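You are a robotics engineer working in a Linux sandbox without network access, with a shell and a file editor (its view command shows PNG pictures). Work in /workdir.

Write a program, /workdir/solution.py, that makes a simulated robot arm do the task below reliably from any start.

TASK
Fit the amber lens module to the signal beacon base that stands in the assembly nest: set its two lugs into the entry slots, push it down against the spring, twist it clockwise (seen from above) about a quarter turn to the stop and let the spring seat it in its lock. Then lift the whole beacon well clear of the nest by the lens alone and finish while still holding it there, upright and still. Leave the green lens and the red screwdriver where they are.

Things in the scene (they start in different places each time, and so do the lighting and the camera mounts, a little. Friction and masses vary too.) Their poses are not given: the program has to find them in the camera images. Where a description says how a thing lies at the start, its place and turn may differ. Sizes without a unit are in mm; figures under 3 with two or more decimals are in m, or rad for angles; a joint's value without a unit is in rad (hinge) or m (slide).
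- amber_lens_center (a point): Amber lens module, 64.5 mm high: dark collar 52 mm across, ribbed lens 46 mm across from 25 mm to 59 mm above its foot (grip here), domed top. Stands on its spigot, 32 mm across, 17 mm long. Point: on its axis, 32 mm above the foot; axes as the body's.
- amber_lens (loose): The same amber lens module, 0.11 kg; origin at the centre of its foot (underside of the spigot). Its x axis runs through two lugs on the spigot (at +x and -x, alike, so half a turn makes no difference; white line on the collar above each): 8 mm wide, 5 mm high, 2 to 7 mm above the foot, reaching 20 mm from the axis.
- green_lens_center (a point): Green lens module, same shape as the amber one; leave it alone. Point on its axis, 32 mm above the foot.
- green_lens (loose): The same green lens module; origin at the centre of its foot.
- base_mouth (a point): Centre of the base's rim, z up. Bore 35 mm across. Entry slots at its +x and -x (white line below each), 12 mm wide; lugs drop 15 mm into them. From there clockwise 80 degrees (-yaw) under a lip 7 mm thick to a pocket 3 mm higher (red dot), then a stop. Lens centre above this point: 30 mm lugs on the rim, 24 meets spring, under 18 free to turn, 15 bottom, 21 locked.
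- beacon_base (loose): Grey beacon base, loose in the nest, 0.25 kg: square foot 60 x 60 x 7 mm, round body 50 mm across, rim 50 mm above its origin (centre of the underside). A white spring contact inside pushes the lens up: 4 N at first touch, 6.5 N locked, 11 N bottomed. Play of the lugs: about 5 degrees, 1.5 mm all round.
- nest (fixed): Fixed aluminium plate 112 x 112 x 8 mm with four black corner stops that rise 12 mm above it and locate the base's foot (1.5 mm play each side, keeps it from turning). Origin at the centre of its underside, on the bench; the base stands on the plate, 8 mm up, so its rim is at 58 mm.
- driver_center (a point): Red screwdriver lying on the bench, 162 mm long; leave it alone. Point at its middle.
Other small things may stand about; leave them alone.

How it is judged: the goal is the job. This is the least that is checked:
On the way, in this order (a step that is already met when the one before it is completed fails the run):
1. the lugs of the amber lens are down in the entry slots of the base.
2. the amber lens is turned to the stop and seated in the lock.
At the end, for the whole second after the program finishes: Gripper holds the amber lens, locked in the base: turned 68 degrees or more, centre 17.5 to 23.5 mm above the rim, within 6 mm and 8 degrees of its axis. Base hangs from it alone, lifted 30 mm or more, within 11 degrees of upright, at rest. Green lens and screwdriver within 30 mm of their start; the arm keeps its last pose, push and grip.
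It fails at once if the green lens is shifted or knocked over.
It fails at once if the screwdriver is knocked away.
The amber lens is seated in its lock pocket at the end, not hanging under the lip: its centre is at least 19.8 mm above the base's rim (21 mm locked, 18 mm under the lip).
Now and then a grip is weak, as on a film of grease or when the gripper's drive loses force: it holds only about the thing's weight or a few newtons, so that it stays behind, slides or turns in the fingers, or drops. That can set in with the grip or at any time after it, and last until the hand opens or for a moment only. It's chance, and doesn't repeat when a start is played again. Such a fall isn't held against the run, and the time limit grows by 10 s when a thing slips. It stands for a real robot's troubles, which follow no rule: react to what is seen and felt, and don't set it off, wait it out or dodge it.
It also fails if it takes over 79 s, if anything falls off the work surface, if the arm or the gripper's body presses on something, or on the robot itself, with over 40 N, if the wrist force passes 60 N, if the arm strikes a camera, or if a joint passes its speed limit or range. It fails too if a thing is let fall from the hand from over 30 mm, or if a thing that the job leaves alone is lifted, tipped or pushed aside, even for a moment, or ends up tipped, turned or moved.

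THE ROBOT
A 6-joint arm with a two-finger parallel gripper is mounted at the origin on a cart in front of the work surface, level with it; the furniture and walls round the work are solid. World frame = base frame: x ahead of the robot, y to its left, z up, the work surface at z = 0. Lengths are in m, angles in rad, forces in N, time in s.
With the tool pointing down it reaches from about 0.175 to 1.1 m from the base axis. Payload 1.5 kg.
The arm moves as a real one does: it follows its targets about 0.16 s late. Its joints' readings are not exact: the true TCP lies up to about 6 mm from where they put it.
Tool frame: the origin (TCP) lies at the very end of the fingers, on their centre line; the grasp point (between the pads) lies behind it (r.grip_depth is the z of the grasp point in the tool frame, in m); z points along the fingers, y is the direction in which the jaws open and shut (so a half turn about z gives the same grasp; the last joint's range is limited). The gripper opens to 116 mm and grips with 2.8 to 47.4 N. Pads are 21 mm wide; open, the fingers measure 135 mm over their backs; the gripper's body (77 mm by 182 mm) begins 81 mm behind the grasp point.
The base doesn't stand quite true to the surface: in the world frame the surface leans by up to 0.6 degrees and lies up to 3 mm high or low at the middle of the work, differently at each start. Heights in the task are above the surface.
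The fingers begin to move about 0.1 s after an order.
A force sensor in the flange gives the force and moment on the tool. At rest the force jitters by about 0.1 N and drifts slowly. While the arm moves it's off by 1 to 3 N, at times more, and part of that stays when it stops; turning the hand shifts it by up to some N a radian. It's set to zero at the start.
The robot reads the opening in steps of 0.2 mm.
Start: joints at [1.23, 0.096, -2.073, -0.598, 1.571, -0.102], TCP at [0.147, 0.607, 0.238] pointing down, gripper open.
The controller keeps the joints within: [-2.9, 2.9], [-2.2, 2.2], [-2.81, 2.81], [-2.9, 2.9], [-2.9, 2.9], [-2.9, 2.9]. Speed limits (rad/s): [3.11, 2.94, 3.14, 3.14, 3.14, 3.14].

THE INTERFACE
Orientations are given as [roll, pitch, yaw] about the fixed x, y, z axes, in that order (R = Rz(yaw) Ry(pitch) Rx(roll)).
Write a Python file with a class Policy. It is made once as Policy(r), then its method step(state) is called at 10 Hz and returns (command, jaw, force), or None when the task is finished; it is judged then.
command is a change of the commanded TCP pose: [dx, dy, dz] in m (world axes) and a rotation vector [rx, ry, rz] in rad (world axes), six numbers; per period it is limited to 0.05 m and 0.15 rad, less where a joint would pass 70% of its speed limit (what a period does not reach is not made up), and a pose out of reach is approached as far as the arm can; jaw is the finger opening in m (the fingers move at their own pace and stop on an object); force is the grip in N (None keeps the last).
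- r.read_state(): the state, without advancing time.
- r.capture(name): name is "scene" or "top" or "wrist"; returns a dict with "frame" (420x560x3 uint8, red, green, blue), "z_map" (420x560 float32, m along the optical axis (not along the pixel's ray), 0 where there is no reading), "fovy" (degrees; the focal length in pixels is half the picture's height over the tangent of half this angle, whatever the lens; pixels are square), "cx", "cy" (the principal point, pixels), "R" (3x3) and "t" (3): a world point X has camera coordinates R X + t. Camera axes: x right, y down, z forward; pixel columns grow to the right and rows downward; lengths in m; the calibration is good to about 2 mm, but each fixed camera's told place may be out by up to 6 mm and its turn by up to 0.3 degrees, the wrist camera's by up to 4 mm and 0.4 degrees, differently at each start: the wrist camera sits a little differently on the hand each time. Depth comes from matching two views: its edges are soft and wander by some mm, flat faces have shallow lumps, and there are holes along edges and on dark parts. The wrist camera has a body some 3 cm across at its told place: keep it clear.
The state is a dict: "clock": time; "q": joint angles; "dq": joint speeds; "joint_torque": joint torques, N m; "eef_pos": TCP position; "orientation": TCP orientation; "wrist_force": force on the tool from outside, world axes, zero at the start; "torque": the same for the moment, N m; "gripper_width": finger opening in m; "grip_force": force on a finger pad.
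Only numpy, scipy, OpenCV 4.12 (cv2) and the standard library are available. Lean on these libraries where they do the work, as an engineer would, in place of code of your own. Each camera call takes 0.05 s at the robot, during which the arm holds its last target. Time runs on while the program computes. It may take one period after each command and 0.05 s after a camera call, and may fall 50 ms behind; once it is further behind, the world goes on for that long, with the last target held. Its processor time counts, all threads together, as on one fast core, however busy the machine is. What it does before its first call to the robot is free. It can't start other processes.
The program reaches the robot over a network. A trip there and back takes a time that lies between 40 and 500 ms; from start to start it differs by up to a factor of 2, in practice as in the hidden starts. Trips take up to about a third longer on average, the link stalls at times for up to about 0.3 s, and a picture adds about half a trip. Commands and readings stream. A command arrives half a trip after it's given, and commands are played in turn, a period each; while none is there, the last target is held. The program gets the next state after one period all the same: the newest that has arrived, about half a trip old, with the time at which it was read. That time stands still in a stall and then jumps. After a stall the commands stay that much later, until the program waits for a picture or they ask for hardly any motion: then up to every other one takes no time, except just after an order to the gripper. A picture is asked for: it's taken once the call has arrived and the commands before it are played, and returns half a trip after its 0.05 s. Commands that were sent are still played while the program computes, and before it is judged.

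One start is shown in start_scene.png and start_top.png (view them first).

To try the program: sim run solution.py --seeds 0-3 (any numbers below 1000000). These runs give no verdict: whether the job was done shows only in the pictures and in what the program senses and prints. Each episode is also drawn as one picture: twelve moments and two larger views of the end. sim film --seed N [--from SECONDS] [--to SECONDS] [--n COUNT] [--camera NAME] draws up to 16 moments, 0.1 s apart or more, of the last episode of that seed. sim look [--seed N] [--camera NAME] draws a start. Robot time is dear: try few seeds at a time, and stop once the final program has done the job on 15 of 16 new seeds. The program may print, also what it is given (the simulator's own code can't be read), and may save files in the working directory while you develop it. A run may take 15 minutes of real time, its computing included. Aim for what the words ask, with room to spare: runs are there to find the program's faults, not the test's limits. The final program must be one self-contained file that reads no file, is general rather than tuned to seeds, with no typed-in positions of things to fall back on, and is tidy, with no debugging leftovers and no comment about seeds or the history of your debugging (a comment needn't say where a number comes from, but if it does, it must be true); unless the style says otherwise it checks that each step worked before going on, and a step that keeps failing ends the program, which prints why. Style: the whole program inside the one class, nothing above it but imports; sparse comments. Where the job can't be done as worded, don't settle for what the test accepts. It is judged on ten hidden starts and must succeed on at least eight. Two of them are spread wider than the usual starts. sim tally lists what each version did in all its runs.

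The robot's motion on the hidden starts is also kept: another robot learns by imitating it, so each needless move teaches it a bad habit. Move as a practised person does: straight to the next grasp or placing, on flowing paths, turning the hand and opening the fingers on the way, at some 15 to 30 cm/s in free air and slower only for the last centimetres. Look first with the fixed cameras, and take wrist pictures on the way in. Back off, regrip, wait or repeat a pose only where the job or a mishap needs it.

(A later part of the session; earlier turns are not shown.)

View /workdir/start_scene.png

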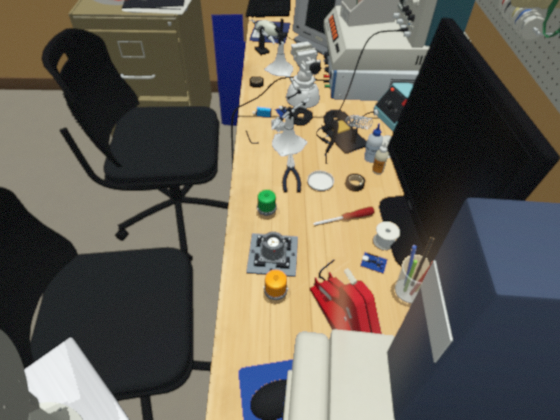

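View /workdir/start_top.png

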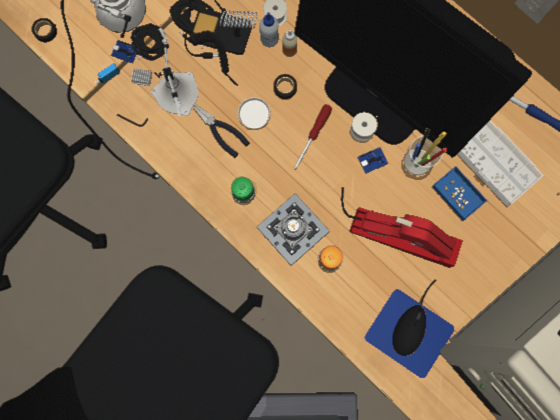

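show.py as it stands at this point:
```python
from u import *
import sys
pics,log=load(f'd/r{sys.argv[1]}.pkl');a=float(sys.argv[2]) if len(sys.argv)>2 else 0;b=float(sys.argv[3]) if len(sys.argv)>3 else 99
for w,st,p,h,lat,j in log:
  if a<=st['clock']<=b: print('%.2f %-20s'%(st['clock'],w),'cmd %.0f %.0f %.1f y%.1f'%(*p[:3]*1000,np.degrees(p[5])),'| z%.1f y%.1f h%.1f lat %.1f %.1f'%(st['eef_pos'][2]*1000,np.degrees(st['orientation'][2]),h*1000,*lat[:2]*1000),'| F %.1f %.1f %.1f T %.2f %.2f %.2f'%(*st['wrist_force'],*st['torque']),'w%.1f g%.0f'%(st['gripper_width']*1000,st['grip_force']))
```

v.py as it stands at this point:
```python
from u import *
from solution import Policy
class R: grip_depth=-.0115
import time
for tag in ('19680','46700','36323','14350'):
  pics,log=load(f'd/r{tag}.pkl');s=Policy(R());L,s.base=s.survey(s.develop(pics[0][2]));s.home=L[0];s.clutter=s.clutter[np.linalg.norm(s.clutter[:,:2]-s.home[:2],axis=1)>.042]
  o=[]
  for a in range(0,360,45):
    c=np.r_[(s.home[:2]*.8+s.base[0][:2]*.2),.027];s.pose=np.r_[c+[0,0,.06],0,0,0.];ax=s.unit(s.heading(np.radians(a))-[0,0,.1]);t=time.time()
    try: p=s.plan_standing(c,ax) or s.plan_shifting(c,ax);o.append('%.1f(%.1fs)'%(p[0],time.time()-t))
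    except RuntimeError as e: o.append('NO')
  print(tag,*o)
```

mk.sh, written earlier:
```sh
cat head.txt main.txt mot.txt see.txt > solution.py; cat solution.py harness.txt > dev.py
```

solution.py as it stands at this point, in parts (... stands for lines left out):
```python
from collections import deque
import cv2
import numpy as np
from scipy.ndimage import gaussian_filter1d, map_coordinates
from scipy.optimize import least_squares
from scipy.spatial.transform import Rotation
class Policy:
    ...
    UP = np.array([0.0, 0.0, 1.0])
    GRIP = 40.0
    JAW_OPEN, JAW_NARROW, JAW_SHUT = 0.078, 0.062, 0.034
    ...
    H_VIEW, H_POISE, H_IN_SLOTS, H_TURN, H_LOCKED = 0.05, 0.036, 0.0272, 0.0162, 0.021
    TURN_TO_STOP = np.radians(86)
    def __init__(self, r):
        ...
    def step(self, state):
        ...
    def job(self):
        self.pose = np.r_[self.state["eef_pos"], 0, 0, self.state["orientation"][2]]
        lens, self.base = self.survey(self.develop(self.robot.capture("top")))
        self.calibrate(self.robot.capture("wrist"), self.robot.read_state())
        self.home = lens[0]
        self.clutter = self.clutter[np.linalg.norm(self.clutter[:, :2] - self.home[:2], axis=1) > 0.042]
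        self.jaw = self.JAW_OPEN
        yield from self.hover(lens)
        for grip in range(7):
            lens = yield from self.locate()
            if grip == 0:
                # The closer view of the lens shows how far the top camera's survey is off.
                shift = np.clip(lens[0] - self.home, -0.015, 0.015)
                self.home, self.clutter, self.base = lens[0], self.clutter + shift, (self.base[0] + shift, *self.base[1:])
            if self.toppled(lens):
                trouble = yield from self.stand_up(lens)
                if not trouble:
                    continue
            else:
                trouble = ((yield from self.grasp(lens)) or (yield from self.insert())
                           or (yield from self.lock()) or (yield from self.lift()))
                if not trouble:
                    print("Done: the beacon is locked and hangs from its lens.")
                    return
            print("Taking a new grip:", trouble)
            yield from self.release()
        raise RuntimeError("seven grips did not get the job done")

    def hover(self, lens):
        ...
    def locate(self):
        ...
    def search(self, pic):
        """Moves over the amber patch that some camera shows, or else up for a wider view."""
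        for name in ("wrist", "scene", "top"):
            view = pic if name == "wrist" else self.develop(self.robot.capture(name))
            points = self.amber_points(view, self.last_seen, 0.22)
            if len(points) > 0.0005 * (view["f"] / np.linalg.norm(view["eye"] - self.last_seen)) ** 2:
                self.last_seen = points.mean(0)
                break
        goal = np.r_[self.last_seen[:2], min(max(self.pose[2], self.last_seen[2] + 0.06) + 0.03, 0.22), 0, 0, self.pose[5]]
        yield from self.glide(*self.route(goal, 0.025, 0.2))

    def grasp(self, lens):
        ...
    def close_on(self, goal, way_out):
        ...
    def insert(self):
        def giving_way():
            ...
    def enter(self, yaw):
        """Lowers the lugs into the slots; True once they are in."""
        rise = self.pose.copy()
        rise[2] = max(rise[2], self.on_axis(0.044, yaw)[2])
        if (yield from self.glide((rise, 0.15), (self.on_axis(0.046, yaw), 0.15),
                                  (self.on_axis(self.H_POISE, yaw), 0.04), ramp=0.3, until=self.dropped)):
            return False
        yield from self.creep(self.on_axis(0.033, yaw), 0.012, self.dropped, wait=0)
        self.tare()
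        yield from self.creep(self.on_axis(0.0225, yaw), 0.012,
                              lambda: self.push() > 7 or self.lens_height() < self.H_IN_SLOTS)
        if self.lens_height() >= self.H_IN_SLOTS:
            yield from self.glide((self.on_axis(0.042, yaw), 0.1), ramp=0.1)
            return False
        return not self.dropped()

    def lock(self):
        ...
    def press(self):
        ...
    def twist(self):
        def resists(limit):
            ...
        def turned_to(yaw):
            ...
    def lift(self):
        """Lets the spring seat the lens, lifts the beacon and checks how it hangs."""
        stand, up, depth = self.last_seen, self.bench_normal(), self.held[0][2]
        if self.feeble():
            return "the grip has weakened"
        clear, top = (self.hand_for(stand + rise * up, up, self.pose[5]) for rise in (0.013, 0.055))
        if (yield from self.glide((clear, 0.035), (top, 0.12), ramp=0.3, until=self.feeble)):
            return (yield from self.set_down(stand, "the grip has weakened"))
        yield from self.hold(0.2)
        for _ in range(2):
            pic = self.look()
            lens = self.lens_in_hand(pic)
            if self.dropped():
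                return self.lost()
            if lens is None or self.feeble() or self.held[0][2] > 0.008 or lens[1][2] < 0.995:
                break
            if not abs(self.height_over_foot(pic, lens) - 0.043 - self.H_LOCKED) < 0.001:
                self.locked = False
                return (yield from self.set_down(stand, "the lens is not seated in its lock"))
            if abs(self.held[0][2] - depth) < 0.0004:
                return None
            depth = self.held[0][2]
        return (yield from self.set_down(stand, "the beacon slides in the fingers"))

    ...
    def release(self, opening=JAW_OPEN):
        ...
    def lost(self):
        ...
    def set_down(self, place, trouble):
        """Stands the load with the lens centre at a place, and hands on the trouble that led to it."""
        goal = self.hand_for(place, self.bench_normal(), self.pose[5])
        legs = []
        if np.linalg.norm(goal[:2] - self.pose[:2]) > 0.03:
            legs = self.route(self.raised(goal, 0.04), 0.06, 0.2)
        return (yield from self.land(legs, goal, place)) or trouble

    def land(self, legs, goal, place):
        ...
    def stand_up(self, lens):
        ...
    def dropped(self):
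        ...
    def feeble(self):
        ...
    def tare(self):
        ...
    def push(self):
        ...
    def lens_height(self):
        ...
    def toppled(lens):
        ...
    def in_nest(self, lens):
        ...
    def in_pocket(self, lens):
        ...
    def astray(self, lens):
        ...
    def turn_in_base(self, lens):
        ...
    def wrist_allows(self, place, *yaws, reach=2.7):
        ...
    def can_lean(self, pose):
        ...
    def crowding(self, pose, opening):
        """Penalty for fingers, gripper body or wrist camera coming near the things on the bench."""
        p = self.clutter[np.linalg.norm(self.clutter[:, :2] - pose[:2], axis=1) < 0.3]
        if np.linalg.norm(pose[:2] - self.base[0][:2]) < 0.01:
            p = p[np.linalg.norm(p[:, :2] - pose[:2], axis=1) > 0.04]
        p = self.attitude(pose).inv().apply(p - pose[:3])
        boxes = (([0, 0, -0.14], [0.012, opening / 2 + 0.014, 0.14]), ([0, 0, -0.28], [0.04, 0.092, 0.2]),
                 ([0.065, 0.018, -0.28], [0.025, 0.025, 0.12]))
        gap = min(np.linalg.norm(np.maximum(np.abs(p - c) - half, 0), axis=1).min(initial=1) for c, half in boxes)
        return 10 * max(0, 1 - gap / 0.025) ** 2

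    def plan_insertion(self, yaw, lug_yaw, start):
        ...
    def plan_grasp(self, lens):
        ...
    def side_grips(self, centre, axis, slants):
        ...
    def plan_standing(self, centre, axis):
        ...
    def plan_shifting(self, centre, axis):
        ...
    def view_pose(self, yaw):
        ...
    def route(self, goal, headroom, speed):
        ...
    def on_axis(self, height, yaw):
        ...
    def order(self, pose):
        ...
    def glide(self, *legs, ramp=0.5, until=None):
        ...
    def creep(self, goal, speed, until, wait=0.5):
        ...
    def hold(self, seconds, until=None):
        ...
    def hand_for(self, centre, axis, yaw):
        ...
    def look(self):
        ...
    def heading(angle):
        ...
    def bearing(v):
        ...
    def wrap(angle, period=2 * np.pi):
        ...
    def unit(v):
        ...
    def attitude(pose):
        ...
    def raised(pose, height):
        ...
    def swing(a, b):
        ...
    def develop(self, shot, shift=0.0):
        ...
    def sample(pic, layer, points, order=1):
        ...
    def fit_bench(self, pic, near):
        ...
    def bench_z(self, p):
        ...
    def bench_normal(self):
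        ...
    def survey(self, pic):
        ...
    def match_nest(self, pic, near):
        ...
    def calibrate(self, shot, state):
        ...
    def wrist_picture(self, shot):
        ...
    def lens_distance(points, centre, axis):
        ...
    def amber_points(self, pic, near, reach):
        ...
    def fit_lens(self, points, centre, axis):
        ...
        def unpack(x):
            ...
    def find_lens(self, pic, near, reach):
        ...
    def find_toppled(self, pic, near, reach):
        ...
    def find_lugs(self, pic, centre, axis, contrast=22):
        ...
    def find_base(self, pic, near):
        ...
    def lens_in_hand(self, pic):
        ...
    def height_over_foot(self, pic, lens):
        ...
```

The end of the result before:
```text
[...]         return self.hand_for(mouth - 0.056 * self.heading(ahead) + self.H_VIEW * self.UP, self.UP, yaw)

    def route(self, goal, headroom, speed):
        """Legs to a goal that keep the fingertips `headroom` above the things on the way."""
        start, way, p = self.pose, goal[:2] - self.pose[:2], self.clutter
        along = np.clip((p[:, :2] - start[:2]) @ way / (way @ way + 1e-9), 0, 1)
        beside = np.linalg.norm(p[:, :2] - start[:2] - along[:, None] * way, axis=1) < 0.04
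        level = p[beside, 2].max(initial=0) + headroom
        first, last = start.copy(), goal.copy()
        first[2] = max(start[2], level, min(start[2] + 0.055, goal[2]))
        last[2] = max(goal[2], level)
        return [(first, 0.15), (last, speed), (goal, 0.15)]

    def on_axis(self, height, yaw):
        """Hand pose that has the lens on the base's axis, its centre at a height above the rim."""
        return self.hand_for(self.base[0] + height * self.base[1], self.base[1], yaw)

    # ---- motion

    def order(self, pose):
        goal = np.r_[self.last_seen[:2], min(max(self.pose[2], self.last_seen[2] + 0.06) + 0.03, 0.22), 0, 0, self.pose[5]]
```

```bash
cd /workdir; python3 - <<'E'
exec(open('ed.py').read())
s=open('main.txt').read()
s=sub(s,'''        goal = self.hand_for(place, self.bench_normal(), self.pose[5])
        legs = []
''','''        if (yield from self.hold(0.2, self.dropped)):
            return self.lost()
        self.lens_in_hand(self.look())
        goal = self.hand_for(place, self.bench_normal(), self.pose[5])
        legs = []
''')
s=sub(s,"self.H_LOCKED) < 0.001:","self.H_LOCKED) < 0.0012:")
s=sub(s,"gap / 0.025) ** 2","gap / 0.025) ** 2 + 20 * (gap < 0.005)")
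s=sub(s,"""        goal = np.r_[self.last_seen[:2], min(max(self.pose[2], self.last_seen[2] + 0.06) + 0.03, 0.22), 0, 0, self.pose[5]]
        yield from self.glide(*self.route(goal, 0.025, 0.2))""","""        height = min(max(self.pose[2], self.last_seen[2] + 0.06) + 0.03, 0.22)
        yield from self.glide(*self.route(np.r_[self.last_seen[:2], height, 0, 0, self.pose[5]], 0.025, 0.2))""")
s=sub(s,"                self.home, self.clutter, self.base = lens[0], self.clutter + shift, (self.base[0] + shift, *self.base[1:])\n",
"                self.home, self.clutter = lens[0], self.clutter + shift\n                self.base = (self.base[0] + shift, *self.base[1:])\n")
open('main.txt','w').write(s)
E
sh mk.sh; sim run solution.py --seeds 100-107
```

```text
seed 100: ran (15.97 s)
  peaks (forces smoothed over 0.04 s; joint_speed as a share of its limit): {'wrist_N': 11.55, 'joint_speed': 0.35}
  printed:
    Done: the beacon is locked and hangs from its lens.
seed 101: ran (17.56 s)
  peaks (forces smoothed over 0.04 s; joint_speed as a share of its limit): {'wrist_N': 12.57, 'joint_speed': 0.35}
  printed:
    Done: the beacon is locked and hangs from its lens.
seed 102: ran (16.07 s)
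  peaks (forces smoothed over 0.04 s; joint_speed as a share of its limit): {'wrist_N': 9.54, 'joint_speed': 0.35}
  printed:
    Done: the beacon is locked and hangs from its lens.
seed 103: ran (17.56 s, 0.06 s of it while the program computed)
  peaks (forces smoothed over 0.04 s; joint_speed as a share of its limit): {'wrist_N': 13.57, 'joint_speed': 0.4}
  printed:
    Done: the beacon is locked and hangs from its lens.
seed 104: ran (16.19 s, 0.06 s of it while the program computed)
  peaks (forces smoothed over 0.04 s; joint_speed as a share of its limit): {'wrist_N': 9.91, 'joint_speed': 0.39}
  printed:
    Done: the beacon is locked and hangs from its lens.
seed 105: ran (20.79 s, 0.05 s of it while the program computed)
  peaks (forces smoothed over 0.04 s; joint_speed as a share of its limit): {'wrist_N': 28.82, 'joint_speed': 0.35}
  printed:
    Taking a new grip: the lens is stuck above the groove
    Done: the beacon is locked and hangs from its lens.
seed 106: ran (16.24 s, 0.05 s of it while the program computed)
  peaks (forces smoothed over 0.04 s; joint_speed as a share of its limit): {'wrist_N': 14.01, 'joint_speed': 0.35}
  printed:
    Done: the beacon is locked and hangs from its lens.
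seed 107: ran (15.71 s)
  peaks (forces smoothed over 0.04 s; joint_speed as a share of its limit): {'wrist_N': 10.49, 'joint_speed': 0.35}
  printed:
    Done: the beacon is locked and hangs from its lens.
seed 100 drawn, picture: /workdir/pics/film_43_100.png
seed 101 drawn, picture: /workdir/pics/film_43_101.png
seed 102 drawn, picture: /workdir/pics/film_43_102.png
seed 103 drawn, picture: /workdir/pics/film_43_103.png
seed 104 drawn, picture: /workdir/pics/film_43_104.png
seed 105 drawn, picture: /workdir/pics/film_43_105.png
seed 106 drawn, picture: /workdir/pics/film_43_106.png
seed 107 drawn, picture: /workdir/pics/film_43_107.png
8 run
```

```bash
cd /workdir; sim run dev.py --seeds 105 | tee o.txt; python3 show.py $(grep -o 'tag [0-9]*' o.txt | cut -c5-) 8.5 14 | sed 's/  */ /g'
```

View /workdir/pics/film_43_105.png

```text
seed 105: ran (17.5 s, 0.05 s of it while the program computed)
  peaks (forces smoothed over 0.04 s; joint_speed as a share of its limit): {'wrist_N': 8.29, 'joint_speed': 0.35}
  printed:
    tag 71667
      8.2 held [-0.5 -0.  -3. ] [-0.2  0.5] 23
      enter True yaw 112 lat [1.8 0.6] base [0.6  0.08] slots -45
      twist 87.5 h 16.5..16.9 lat [0.6 0.8] F 10 t 2.9
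      16.1 held [-0.6  0.2 -3. ] [-0.   0.2] 24
      standoff 21.16 tilt 0.2 up 55
    Done: the beacon is locked and hangs from its lens.
      min grip 40.0
seed 105 drawn, picture: /workdir/pics/film_44_105.png
1 run
8.50 insert/enter/enter/glide cmd 597 63 107.7 y111.5 | z110.5 y110.6 h49.6 lat -30.8 -48.6 | F -3.2 -0.0 -1.7 T -0.02 -0.06 0.14 w45.4 g40
8.60 insert/enter/enter/glide cmd 603 72 106.2 y111.8 | z110.4 y110.7 h49.4 lat -30.0 -47.2 | F -3.3 -0.0 -1.4 T -0.06 -0.03 0.12 w45.4 g40
8.70 insert/enter/enter/glide cmd 605 75 103.0 y111.9 | z110.3 y110.8 h49.3 lat -26.5 -42.3 | F -4.4 -1.2 -1.2 T -0.04 -0.05 0.15 w45.4 g40
8.80 insert/enter/enter/glide cmd 605 75 99.6 y111.9 | z109.8 y111.0 h48.8 lat -20.4 -32.8 | F -3.6 -1.6 0.2 T -0.00 -0.06 0.14 w45.4 g40
8.90 insert/enter/enter/glide cmd 605 75 97.6 y111.9 | z109.2 y111.4 h48.1 lat -12.6 -20.7 | F -3.2 0.9 -0.2 T 0.03 -0.10 0.15 w45.4 g40
9.00 insert/enter/enter/glide cmd 605 75 97.2 y111.9 | z108.2 y111.7 h47.1 lat -5.4 -9.4 | F -3.1 0.7 -2.1 T 0.06 -0.10 0.13 w45.4 g40
9.10 insert/enter/enter/creep cmd 605 75 96.2 y111.9 | z105.9 y111.9 h44.7 lat -1.2 -2.1 | F -2.7 -0.6 -0.5 T 0.07 -0.11 0.15 w45.4 g40
9.20 insert/enter/enter/creep cmd 605 75 95.2 y111.9 | z101.7 y111.9 h40.5 lat -1.3 0.4 | F -3.3 -1.2 -0.8 T 0.05 -0.07 0.14 w45.4 g40
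9.30 insert/enter/enter/creep cmd 605 75 94.2 y111.9 | z99.2 y111.9 h38.0 lat -0.7 0.6 | F -3.4 -0.9 -0.3 T 0.03 -0.08 0.13 w45.4 g40
9.40 insert/enter/enter/creep cmd 605 76 93.0 y111.9 | z98.3 y111.9 h37.1 lat 0.0 0.6 | F -2.5 -0.2 -0.6 T 0.01 -0.07 0.13 w45.4 g40
9.50 insert/enter/enter/creep cmd 605 76 91.8 y111.9 | z98.0 y111.9 h36.8 lat 0.6 0.6 | F -2.7 0.1 -0.6 T 0.02 -0.07 0.13 w45.4 g40
9.60 insert/enter/enter/creep cmd 605 76 90.7 y111.9 | z97.4 y111.9 h36.2 lat 1.0 0.6 | F -3.0 0.0 -0.9 T 0.00 -0.06 0.13 w45.4 g40
9.70 insert/enter/enter/creep cmd 605 76 89.5 y111.9 | z96.4 y111.9 h35.3 lat 1.2 0.6 | F -2.6 0.1 -0.7 T 0.02 -0.07 0.13 w45.4 g40
9.79 insert/enter/enter/creep cmd 605 76 88.3 y111.9 | z95.5 y111.9 h34.4 lat 1.4 0.6 | F -2.7 -0.2 -0.5 T 0.02 -0.07 0.12 w45.4 g40
9.90 insert/enter/enter/creep cmd 605 76 87.2 y111.9 | z94.4 y111.9 h33.2 lat 1.6 0.6 | F -3.0 -0.6 -0.8 T 0.02 -0.08 0.14 w45.4 g40
10.00 insert/enter/enter/creep cmd 605 76 86.0 y111.9 | z93.3 y111.9 h32.2 lat 1.8 0.6 | F -3.1 -0.4 -0.9 T -0.00 -0.07 0.13 w45.4 g40
10.10 insert/enter/enter/creep cmd 605 76 84.8 y111.9 | z92.3 y111.9 h31.1 lat 2.0 0.6 | F -2.7 -0.0 -1.4 T -0.01 -0.07 0.14 w45.4 g40
10.20 insert/enter/enter/creep cmd 605 76 83.7 y111.9 | z91.2 y111.9 h30.1 lat 2.2 0.6 | F -3.1 -0.6 -0.7 T 0.02 -0.07 0.13 w45.4 g40
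10.30 insert/enter/enter/creep/hold cmd 605 76 83.7 y111.9 | z90.1 y111.8 h29.0 lat 2.3 0.6 | F -2.8 -0.5 -0.1 T 0.02 -0.10 0.13 w45.4 g40
10.40 insert/enter/enter/creep/hold cmd 605 76 83.7 y111.9 | z88.4 y111.9 h27.2 lat 1.4 0.6 | F -3.1 0.5 -1.0 T 0.01 -0.06 0.13 w45.4 g40
10.50 lock/press/glide cmd 605 76 83.1 y111.9 | z86.7 y111.9 h25.5 lat 0.7 0.5 | F -3.2 -0.6 -0.3 T 0.03 -0.07 0.14 w45.4 g40
10.60 lock/press/glide cmd 604 75 81.2 y111.9 | z85.4 y111.9 h24.2 lat 0.6 0.5 | F -3.4 -0.4 -0.4 T 0.02 -0.07 0.15 w45.4 g40
10.70 lock/press/glide cmd 604 75 78.7 y111.9 | z84.6 y111.8 h23.5 lat 0.5 0.5 | F -3.8 -0.0 0.1 T 0.01 -0.07 0.14 w45.4 g40
10.80 lock/press/glide cmd 604 75 76.6 y111.9 | z84.6 y111.9 h23.4 lat 0.6 0.5 | F -3.4 -0.0 -0.2 T 0.02 -0.04 0.14 w45.4 g40
10.90 lock/press/glide cmd 603 75 75.5 y111.9 | z84.6 y111.9 h23.4 lat 0.8 0.5 | F -3.8 -0.7 0.8 T 0.00 -0.00 0.14 w45.4 g40
11.00 lock/press/glide cmd 603 75 75.3 y111.9 | z84.2 y111.9 h23.0 lat 1.3 0.5 | F -4.3 -0.2 3.6 T 0.01 0.16 0.14 w45.4 g40
11.09 lock/press/hold cmd 603 75 75.3 y111.9 | z82.7 y111.8 h21.5 lat 1.3 0.5 | F -3.2 0.4 5.0 T 0.08 -0.18 0.13 w45.4 g40
11.20 lock/press/hold cmd 603 75 75.3 y111.9 | z80.4 y111.9 h19.3 lat 1.3 0.5 | F -1.0 -0.0 6.4 T 0.12 -0.41 0.12 w45.4 g40
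11.30 lock/press/hold cmd 603 75 75.3 y111.9 | z78.8 y111.9 h17.7 lat 1.3 0.5 | F -1.9 -0.5 7.7 T 0.07 -0.33 0.13 w45.4 g40
11.40 lock/twist/twist/glide cmd 603 75 75.3 y110.3 | z78.0 y111.8 h16.9 lat 1.3 0.5 | F -2.4 -0.6 8.5 T 0.06 -0.27 0.14 w45.4 g40
11.50 lock/twist/twist/glide cmd 603 75 75.3 y105.5 | z77.8 y111.8 h16.6 lat 1.3 0.5 | F -2.4 -0.3 8.9 T 0.05 -0.22 0.14 w45.4 g40
11.60 lock/twist/twist/glide cmd 603 75 75.3 y99.2 | z77.8 y111.8 h16.6 lat 1.3 0.5 | F -2.4 -0.2 8.7 T 0.05 -0.20 0.13 w45.4 g40
11.70 lock/twist/twist/glide cmd 603 75 75.3 y92.9 | z77.8 y111.8 h16.6 lat 1.3 0.5 | F -2.4 -0.3 9.0 T 0.05 -0.17 0.15 w45.4 g40
11.80 lock/twist/twist/glide cmd 604 75 75.3 y86.6 | z77.8 y110.9 h16.6 lat 1.2 0.5 | F -2.7 0.5 8.5 T -0.01 -0.13 0.16 w45.4 g40
11.90 lock/twist/twist/glide cmd 604 75 75.3 y80.3 | z77.7 y108.0 h16.6 lat 1.2 0.5 | F -2.9 -0.4 8.6 T -0.04 -0.09 0.15 w45.4 g40
12.00 lock/twist/twist/glide cmd 604 75 75.3 y74.0 | z77.7 y103.2 h16.6 lat 1.1 0.5 | F -1.3 1.2 7.3 T -0.03 -0.05 0.10 w45.4 g40
12.10 lock/twist/twist/glide cmd 604 75 75.3 y67.7 | z77.7 y97.5 h16.6 lat 1.1 0.5 | F -0.7 0.8 7.9 T -0.02 -0.03 0.08 w45.4 g40
12.20 lock/twist/twist/glide cmd 604 75 75.3 y61.4 | z77.7 y91.3 h16.5 lat 1.0 0.5 | F -2.0 0.1 7.8 T -0.03 -0.03 0.08 w45.4 g40
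12.30 lock/twist/twist/glide cmd 604 75 75.3 y55.1 | z77.7 y85.1 h16.5 lat 0.9 0.5 | F -1.1 0.4 7.9 T -0.03 -0.01 0.04 w45.4 g40
12.40 lock/twist/twist/glide cmd 604 75 75.3 y48.8 | z77.7 y78.8 h16.6 lat 0.9 0.5 | F 0.6 -1.4 7.7 T -0.00 -0.00 -0.01 w45.4 g40
12.50 lock/twist/twist/glide cmd 604 75 75.3 y42.5 | z77.7 y72.5 h16.6 lat 0.8 0.5 | F 0.6 0.1 7.9 T -0.03 0.02 0.00 w45.4 g40
12.60 lock/twist/twist/glide cmd 604 75 75.3 y36.2 | z77.7 y66.2 h16.6 lat 0.8 0.6 | F 0.0 -0.4 8.4 T 0.01 0.01 -0.03 w45.4 g40
12.70 lock/twist/twist/glide cmd 604 75 75.3 y31.0 | z77.7 y59.9 h16.5 lat 0.7 0.6 | F 1.5 -1.0 7.6 T -0.01 0.05 -0.06 w45.4 g40
12.80 lock/twist/twist/glide cmd 604 75 75.3 y28.6 | z77.7 y53.6 h16.6 lat 0.7 0.6 | F 2.4 -0.5 8.8 T -0.02 0.05 -0.06 w45.4 g40
12.90 lock/twist/twist/glide cmd 604 75 75.3 y28.1 | z77.7 y47.3 h16.6 lat 0.7 0.7 | F 2.4 -1.8 8.6 T 0.00 0.07 -0.09 w45.4 g40
13.00 lock/twist/twist/creep cmd 604 75 75.3 y27.4 | z77.7 y41.1 h16.6 lat 0.6 0.7 | F 3.1 -2.2 8.0 T 0.02 0.07 -0.10 w45.4 g40
13.10 lock/twist/twist/creep cmd 604 75 75.3 y26.6 | z77.7 y35.4 h16.5 lat 0.6 0.7 | F 4.0 -3.4 9.4 T 0.02 0.08 -0.12 w45.4 g40
13.20 lock/twist/twist/creep cmd 604 75 75.3 y25.8 | z77.7 y31.4 h16.6 lat 0.6 0.8 | F 3.6 -2.8 8.9 T 0.02 0.06 -0.11 w45.4 g40
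13.30 lock/twist/twist/creep cmd 604 75 75.3 y25.0 | z77.7 y29.4 h16.6 lat 0.6 0.8 | F 3.7 -3.3 8.5 T 0.03 0.08 -0.11 w45.4 g40
13.40 lock/twist/twist/creep cmd 604 75 75.3 y24.2 | z77.7 y28.2 h16.6 lat 0.6 0.8 | F 3.1 -3.5 8.7 T 0.03 0.06 -0.11 w45.4 g40
13.50 lock/twist/twist/creep cmd 604 75 75.3 y23.4 | z77.7 y27.3 h16.5 lat 0.6 0.8 | F 4.2 -3.5 8.4 T 0.02 0.08 -0.12 w45.4 g40
13.60 lock/twist/twist/creep cmd 604 75 75.3 y22.7 | z77.7 y26.5 h16.6 lat 0.6 0.8 | F 4.4 -3.3 8.7 T -0.15 -0.03 -0.09 w45.4 g40
13.70 lock/twist/twist/creep cmd 604 75 75.3 y21.9 | z77.8 y25.7 h16.6 lat 0.6 0.8 | F 4.9 -5.1 8.7 T -0.24 -0.08 -0.07 w45.4 g40
13.80 lock/twist/twist/creep cmd 604 75 75.3 y21.1 | z77.7 y24.9 h16.5 lat 0.6 0.8 | F 4.3 -3.9 8.4 T -0.08 0.03 -0.03 w45.4 g40
13.90 lock/twist/twist/creep cmd 604 75 75.3 y20.3 | z77.7 y24.1 h16.6 lat 0.6 0.8 | F 4.2 -3.1 9.0 T 0.00 0.04 -0.02 w45.4 g40
14.00 lock/twist/twist/creep cmd 604 75 75.3 y19.5 | z77.7 y23.3 h16.6 lat 0.5 0.8 | F 4.5 -3.0 8.9 T -0.03 0.03 -0.01 w45.4 g40
```

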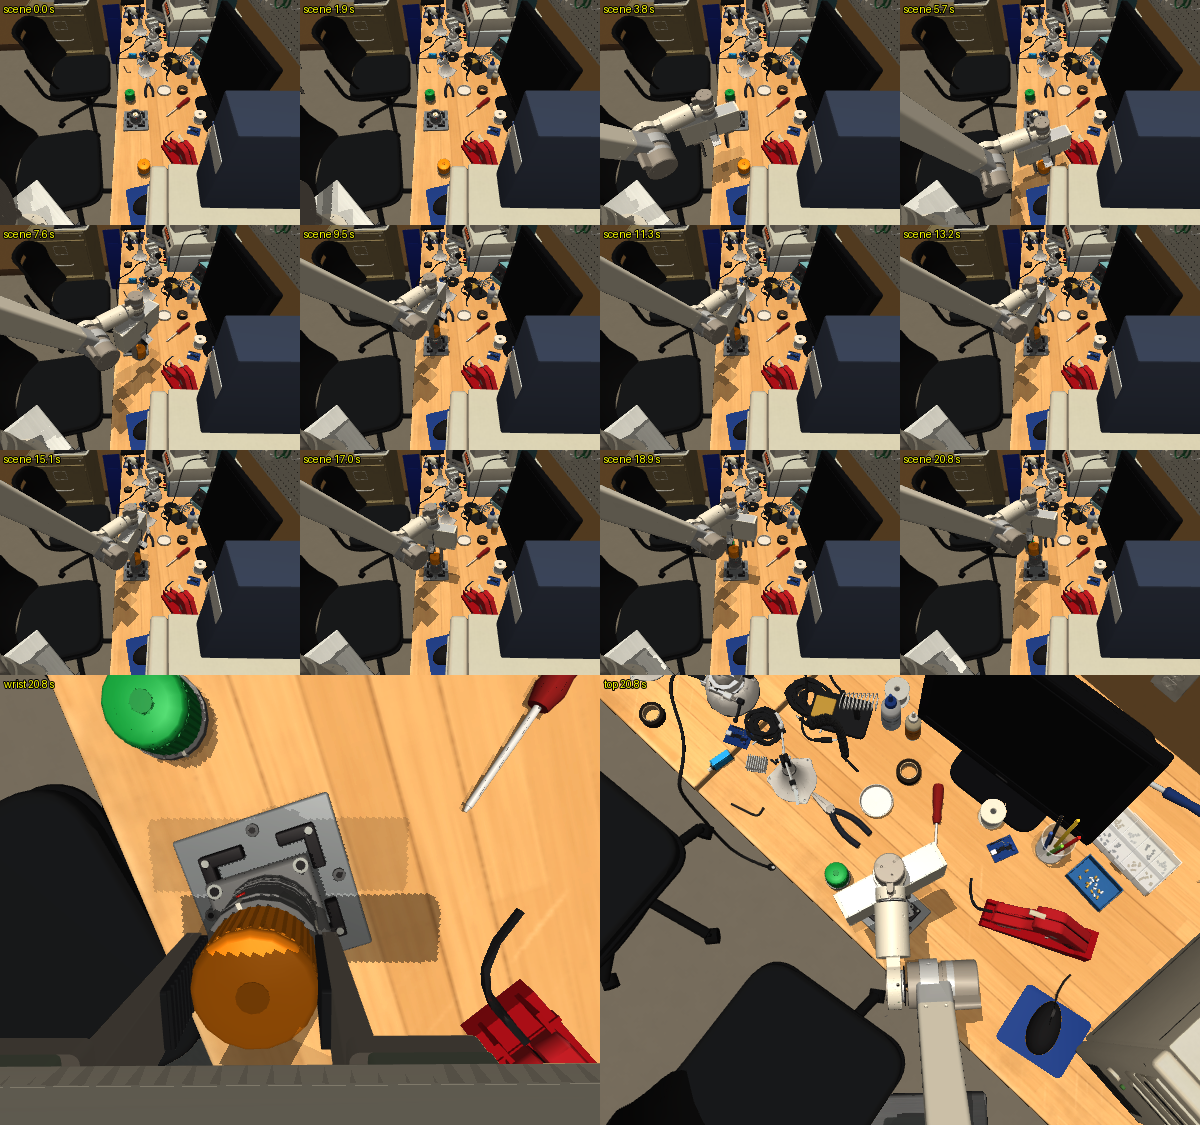

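```bash
cd /workdir; python3 - <<'E'
exec(open('ed.py').read())
s=open('main.txt').read()
s=sub(s,"""        yield from self.creep(self.on_axis(0.033, yaw), 0.012, self.dropped, wait=0)
        self.tare()
        yield from self.creep(self.on_axis(0.0225, yaw), 0.012,
""","""        # Joint friction lets a slow descent drift outward by about a millimetre.
        drift = np.r_[0.001 * self.heading(self.bearing(self.pose)), 0, 0, 0]
        yield from self.creep(self.on_axis(0.033, yaw) - drift, 0.012, self.dropped, wait=0)
        self.tare()
        yield from self.creep(self.on_axis(0.0225, yaw) - drift, 0.012,
""")
s=sub(s,"        if self.lens_height() >= self.H_IN_SLOTS:","        if self.push() > 7 or self.lens_height() >= self.H_IN_SLOTS:")
open('main.txt','w').write(s)
E
sh mk.sh; sim run solution.py --seeds 200-207 | grep -v drawn
```

```text
seed 200: ran (15.86 s, 0.06 s of it while the program computed)
  peaks (forces smoothed over 0.04 s; joint_speed as a share of its limit): {'wrist_N': 9.55, 'joint_speed': 0.35}
  printed:
    Done: the beacon is locked and hangs from its lens.
seed 201: ran (17.32 s, 0.07 s of it while the program computed)
  peaks (forces smoothed over 0.04 s; joint_speed as a share of its limit): {'wrist_N': 13.22, 'joint_speed': 0.35}
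  printed:
    Done: the beacon is locked and hangs from its lens.
seed 202: ran (16.3 s, 0.06 s of it while the program computed)
  peaks (forces smoothed over 0.04 s; joint_speed as a share of its limit): {'wrist_N': 12.17, 'joint_speed': 0.35}
  printed:
    Done: the beacon is locked and hangs from its lens.
seed 203: ran (19.05 s, 0.16 s of it while the program computed)
  peaks (forces smoothed over 0.04 s; joint_speed as a share of its limit): {'wrist_N': 7.74, 'joint_speed': 0.35}
  printed:
    Done: the beacon is locked and hangs from its lens.
seed 204: ran (19.9 s, 0.07 s of it while the program computed)
  peaks (forces smoothed over 0.04 s; joint_speed as a share of its limit): {'wrist_N': 11.23, 'joint_speed': 0.35}
  printed:
    Taking a new grip: the grip has weakened
    Done: the beacon is locked and hangs from its lens.
seed 205: ran (22.15 s, 0.07 s of it while the program computed)
  peaks (forces smoothed over 0.04 s; joint_speed as a share of its limit): {'wrist_N': 8.64, 'joint_speed': 0.35}
  printed:
    Taking a new grip: the grip has weakened
    Taking a new grip: the grip has slipped or weakened
    Done: the beacon is locked and hangs from its lens.
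seed 206: ran (18.09 s, 0.07 s of it while the program computed)
  peaks (forces smoothed over 0.04 s; joint_speed as a share of its limit): {'wrist_N': 8.92, 'joint_speed': 0.35}
  printed:
    Done: the beacon is locked and hangs from its lens.
seed 207: ran (22.15 s, 0.07 s of it while the program computed)
  peaks (forces smoothed over 0.04 s; joint_speed as a share of its limit): {'wrist_N': 9.13, 'joint_speed': 0.35}
  printed:
    Taking a new grip: the lens slid up in the fingers
    Done: the beacon is locked and hangs from its lens.
8 run
```

```bash
cd /workdir; sim run solution.py --seeds 208-215 | grep -v drawn; cat > v.py <<'E'
import cv2,glob,numpy as np,os
T=[]
for s in range(200,216):
    f=max(glob.glob(f'pics/film_*_{s}.png'),key=os.path.getmtime);im=cv2.imread(f)
    a=im[760:1060,100:420].copy();b=cv2.resize(im[450:675,900:1200][60:200,90:220],(200,300),interpolation=cv2.INTER_CUBIC);t=np.hstack([a,b]);cv2.putText(t,str(s),(5,22),0,.8,(255,255,255),2);T.append(t)
cv2.imwrite('d/z.png',np.vstack([np.hstack(T[i:i+4]) for i in range(0,16,4)]))
E
python3 v.py; sim tally | tail -8
```

View /workdir/d/z.png

```text
seed 208: ran (20.91 s)
  peaks (forces smoothed over 0.04 s; joint_speed as a share of its limit): {'wrist_N': 9.95, 'joint_speed': 0.45}
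  printed:
    Taking a new grip: the grip has weakened
    Done: the beacon is locked and hangs from its lens.
seed 209: ran (15.96 s, 0.09 s of it while the program computed)
  peaks (forces smoothed over 0.04 s; joint_speed as a share of its limit): {'wrist_N': 10.29, 'joint_speed': 0.35}
  printed:
    Done: the beacon is locked and hangs from its lens.
seed 210: ran (17.07 s, 0.06 s of it while the program computed)
  peaks (forces smoothed over 0.04 s; joint_speed as a share of its limit): {'wrist_N': 12.96, 'joint_speed': 0.35}
  printed:
    Done: the beacon is locked and hangs from its lens.
seed 211: ran (16.17 s)
  peaks (forces smoothed over 0.04 s; joint_speed as a share of its limit): {'wrist_N': 15.91, 'joint_speed': 0.35}
  printed:
    Done: the beacon is locked and hangs from its lens.
seed 212: ran (17.81 s, 0.06 s of it while the program computed)
  peaks (forces smoothed over 0.04 s; joint_speed as a share of its limit): {'wrist_N': 10.59, 'joint_speed': 0.38}
  printed:
    Done: the beacon is locked and hangs from its lens.
seed 213: ran (17.52 s, 0.07 s of it while the program computed)
  peaks (forces smoothed over 0.04 s; joint_speed as a share of its limit): {'wrist_N': 11.88, 'joint_speed': 0.35}
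  printed:
    Done: the beacon is locked and hangs from its lens.
seed 214: ran (17.14 s, 0.13 s of it while the program computed)
  peaks (forces smoothed over 0.04 s; joint_speed as a share of its limit): {'wrist_N': 13.9, 'joint_speed': 0.35}
  printed:
    Done: the beacon is locked and hangs from its lens.
seed 215: ran (16.57 s, 0.14 s of it while the program computed)
  peaks (forces smoothed over 0.04 s; joint_speed as a share of its limit): {'wrist_N': 10.89, 'joint_speed': 0.35}
  printed:
    Done: the beacon is locked and hangs from its lens.
8 run
version 10, t1.py: 2 runs, on seeds 16-17; peak wrist force 10 N, highest fall 31 mm, largest shift of a thing to be left alone 0 mm
version 11, t2.py: 1 runs, on seeds 18; peak wrist force 14 N, highest fall 0 mm, largest shift of a thing to be left alone 0 mm
version 12, t3.py: 2 runs, on seeds 19-20; peak wrist force 44 N, highest fall 459 mm, largest shift of a thing to be left alone 0 mm
version 13, t4.py: 1 runs, on seeds 19; peak wrist force 8 N, highest fall 25 mm, largest shift of a thing to be left alone 0 mm
version 14, t4.py: 1 runs, on seeds 19; peak wrist force 18 N, highest fall 19 mm, largest shift of a thing to be left alone 0 mm
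version 15, solution.py: 8 runs, on seeds 100-107; peak wrist force 29 N, highest fall 0 mm, largest shift of a thing to be left alone 0 mm
version 16, dev.py: 1 runs, on seeds 105; peak wrist force 8 N, highest fall 0 mm, largest shift of a thing to be left alone 0 mm
version 17, solution.py as it stands: 16 runs, on seeds 200-215; peak wrist force 16 N, highest fall 4 mm, largest shift of a thing to be left alone 0 mm
```

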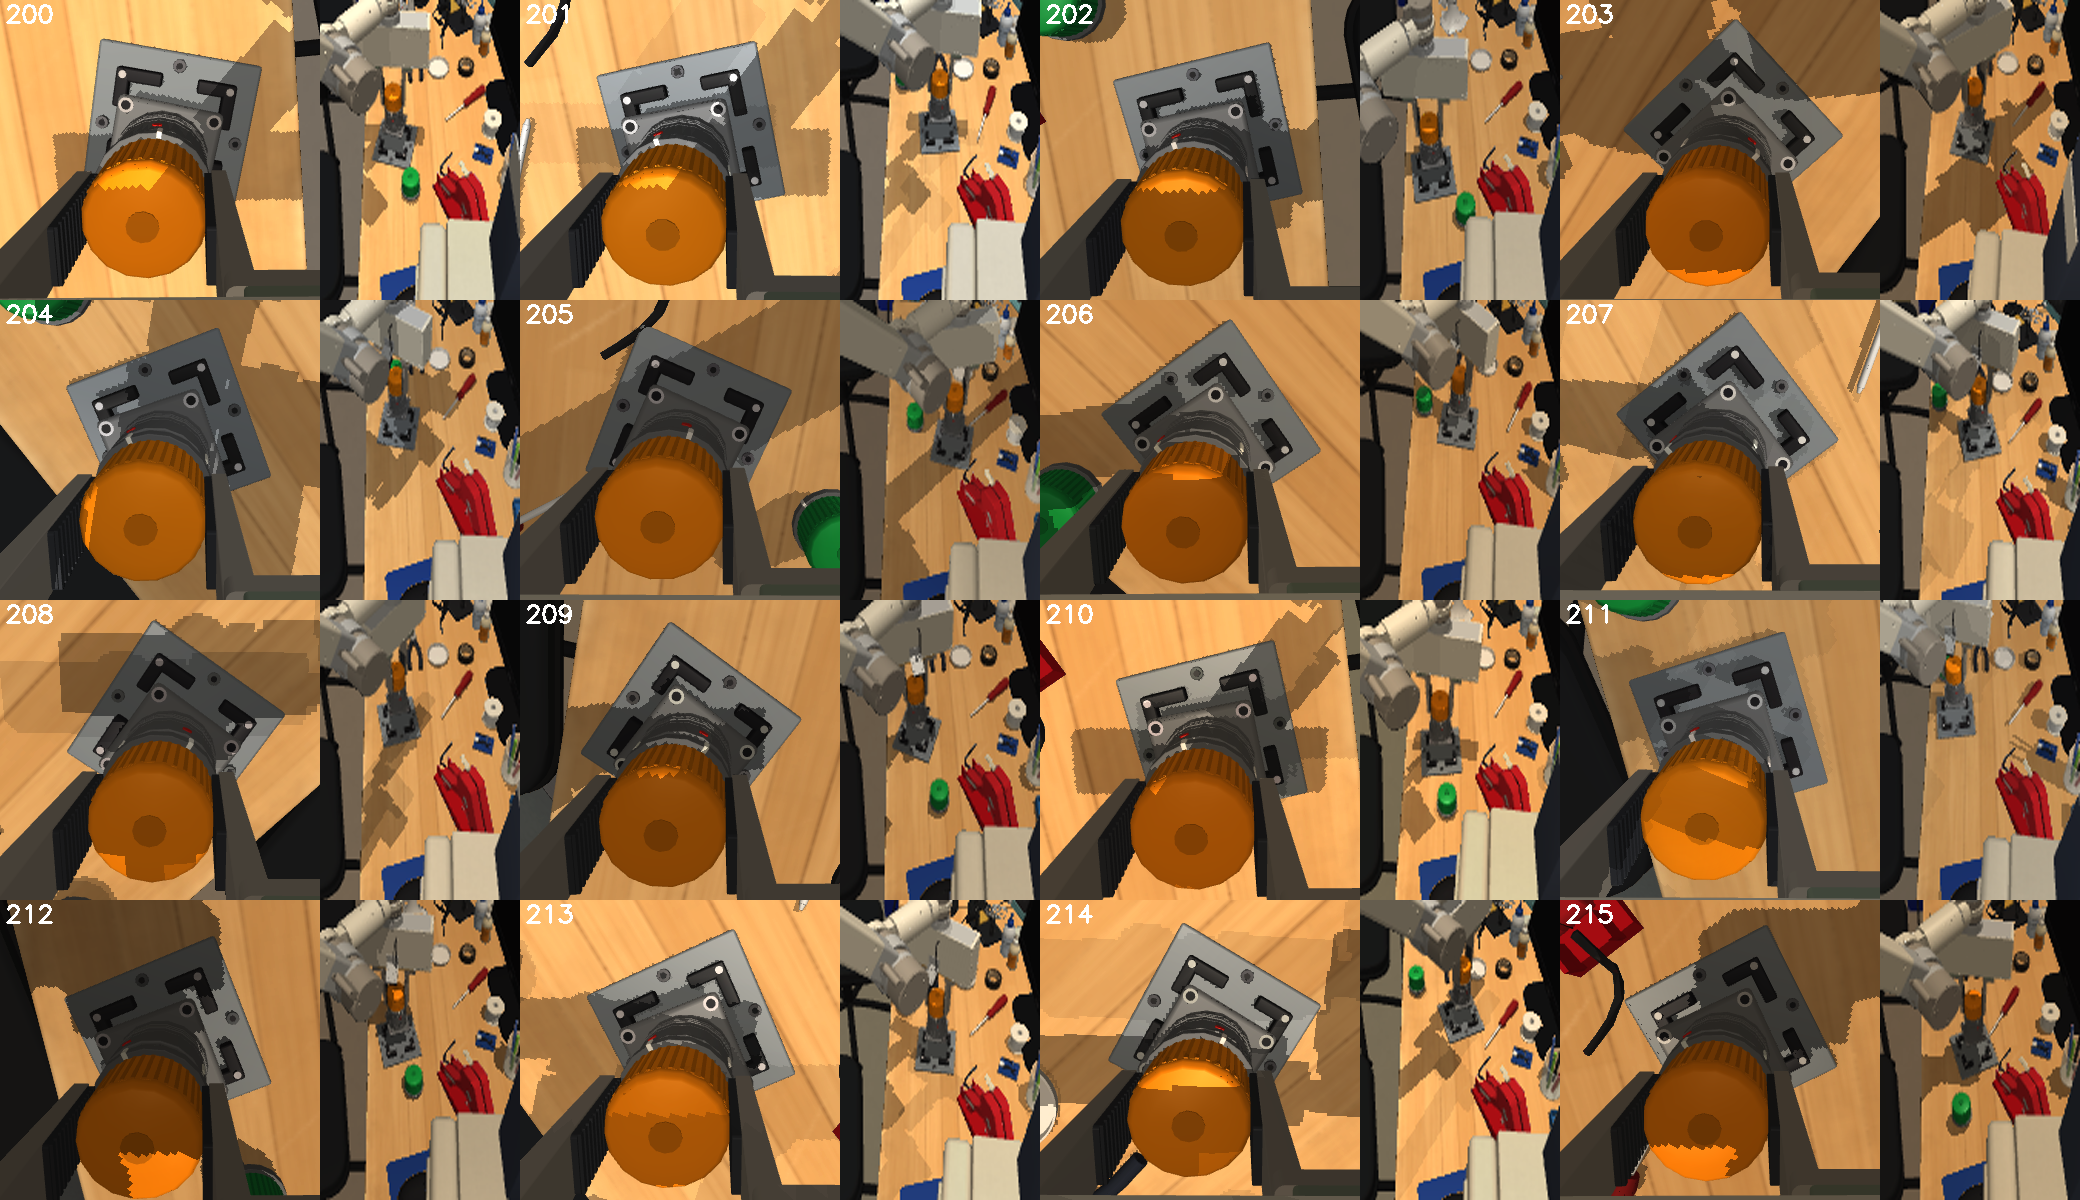

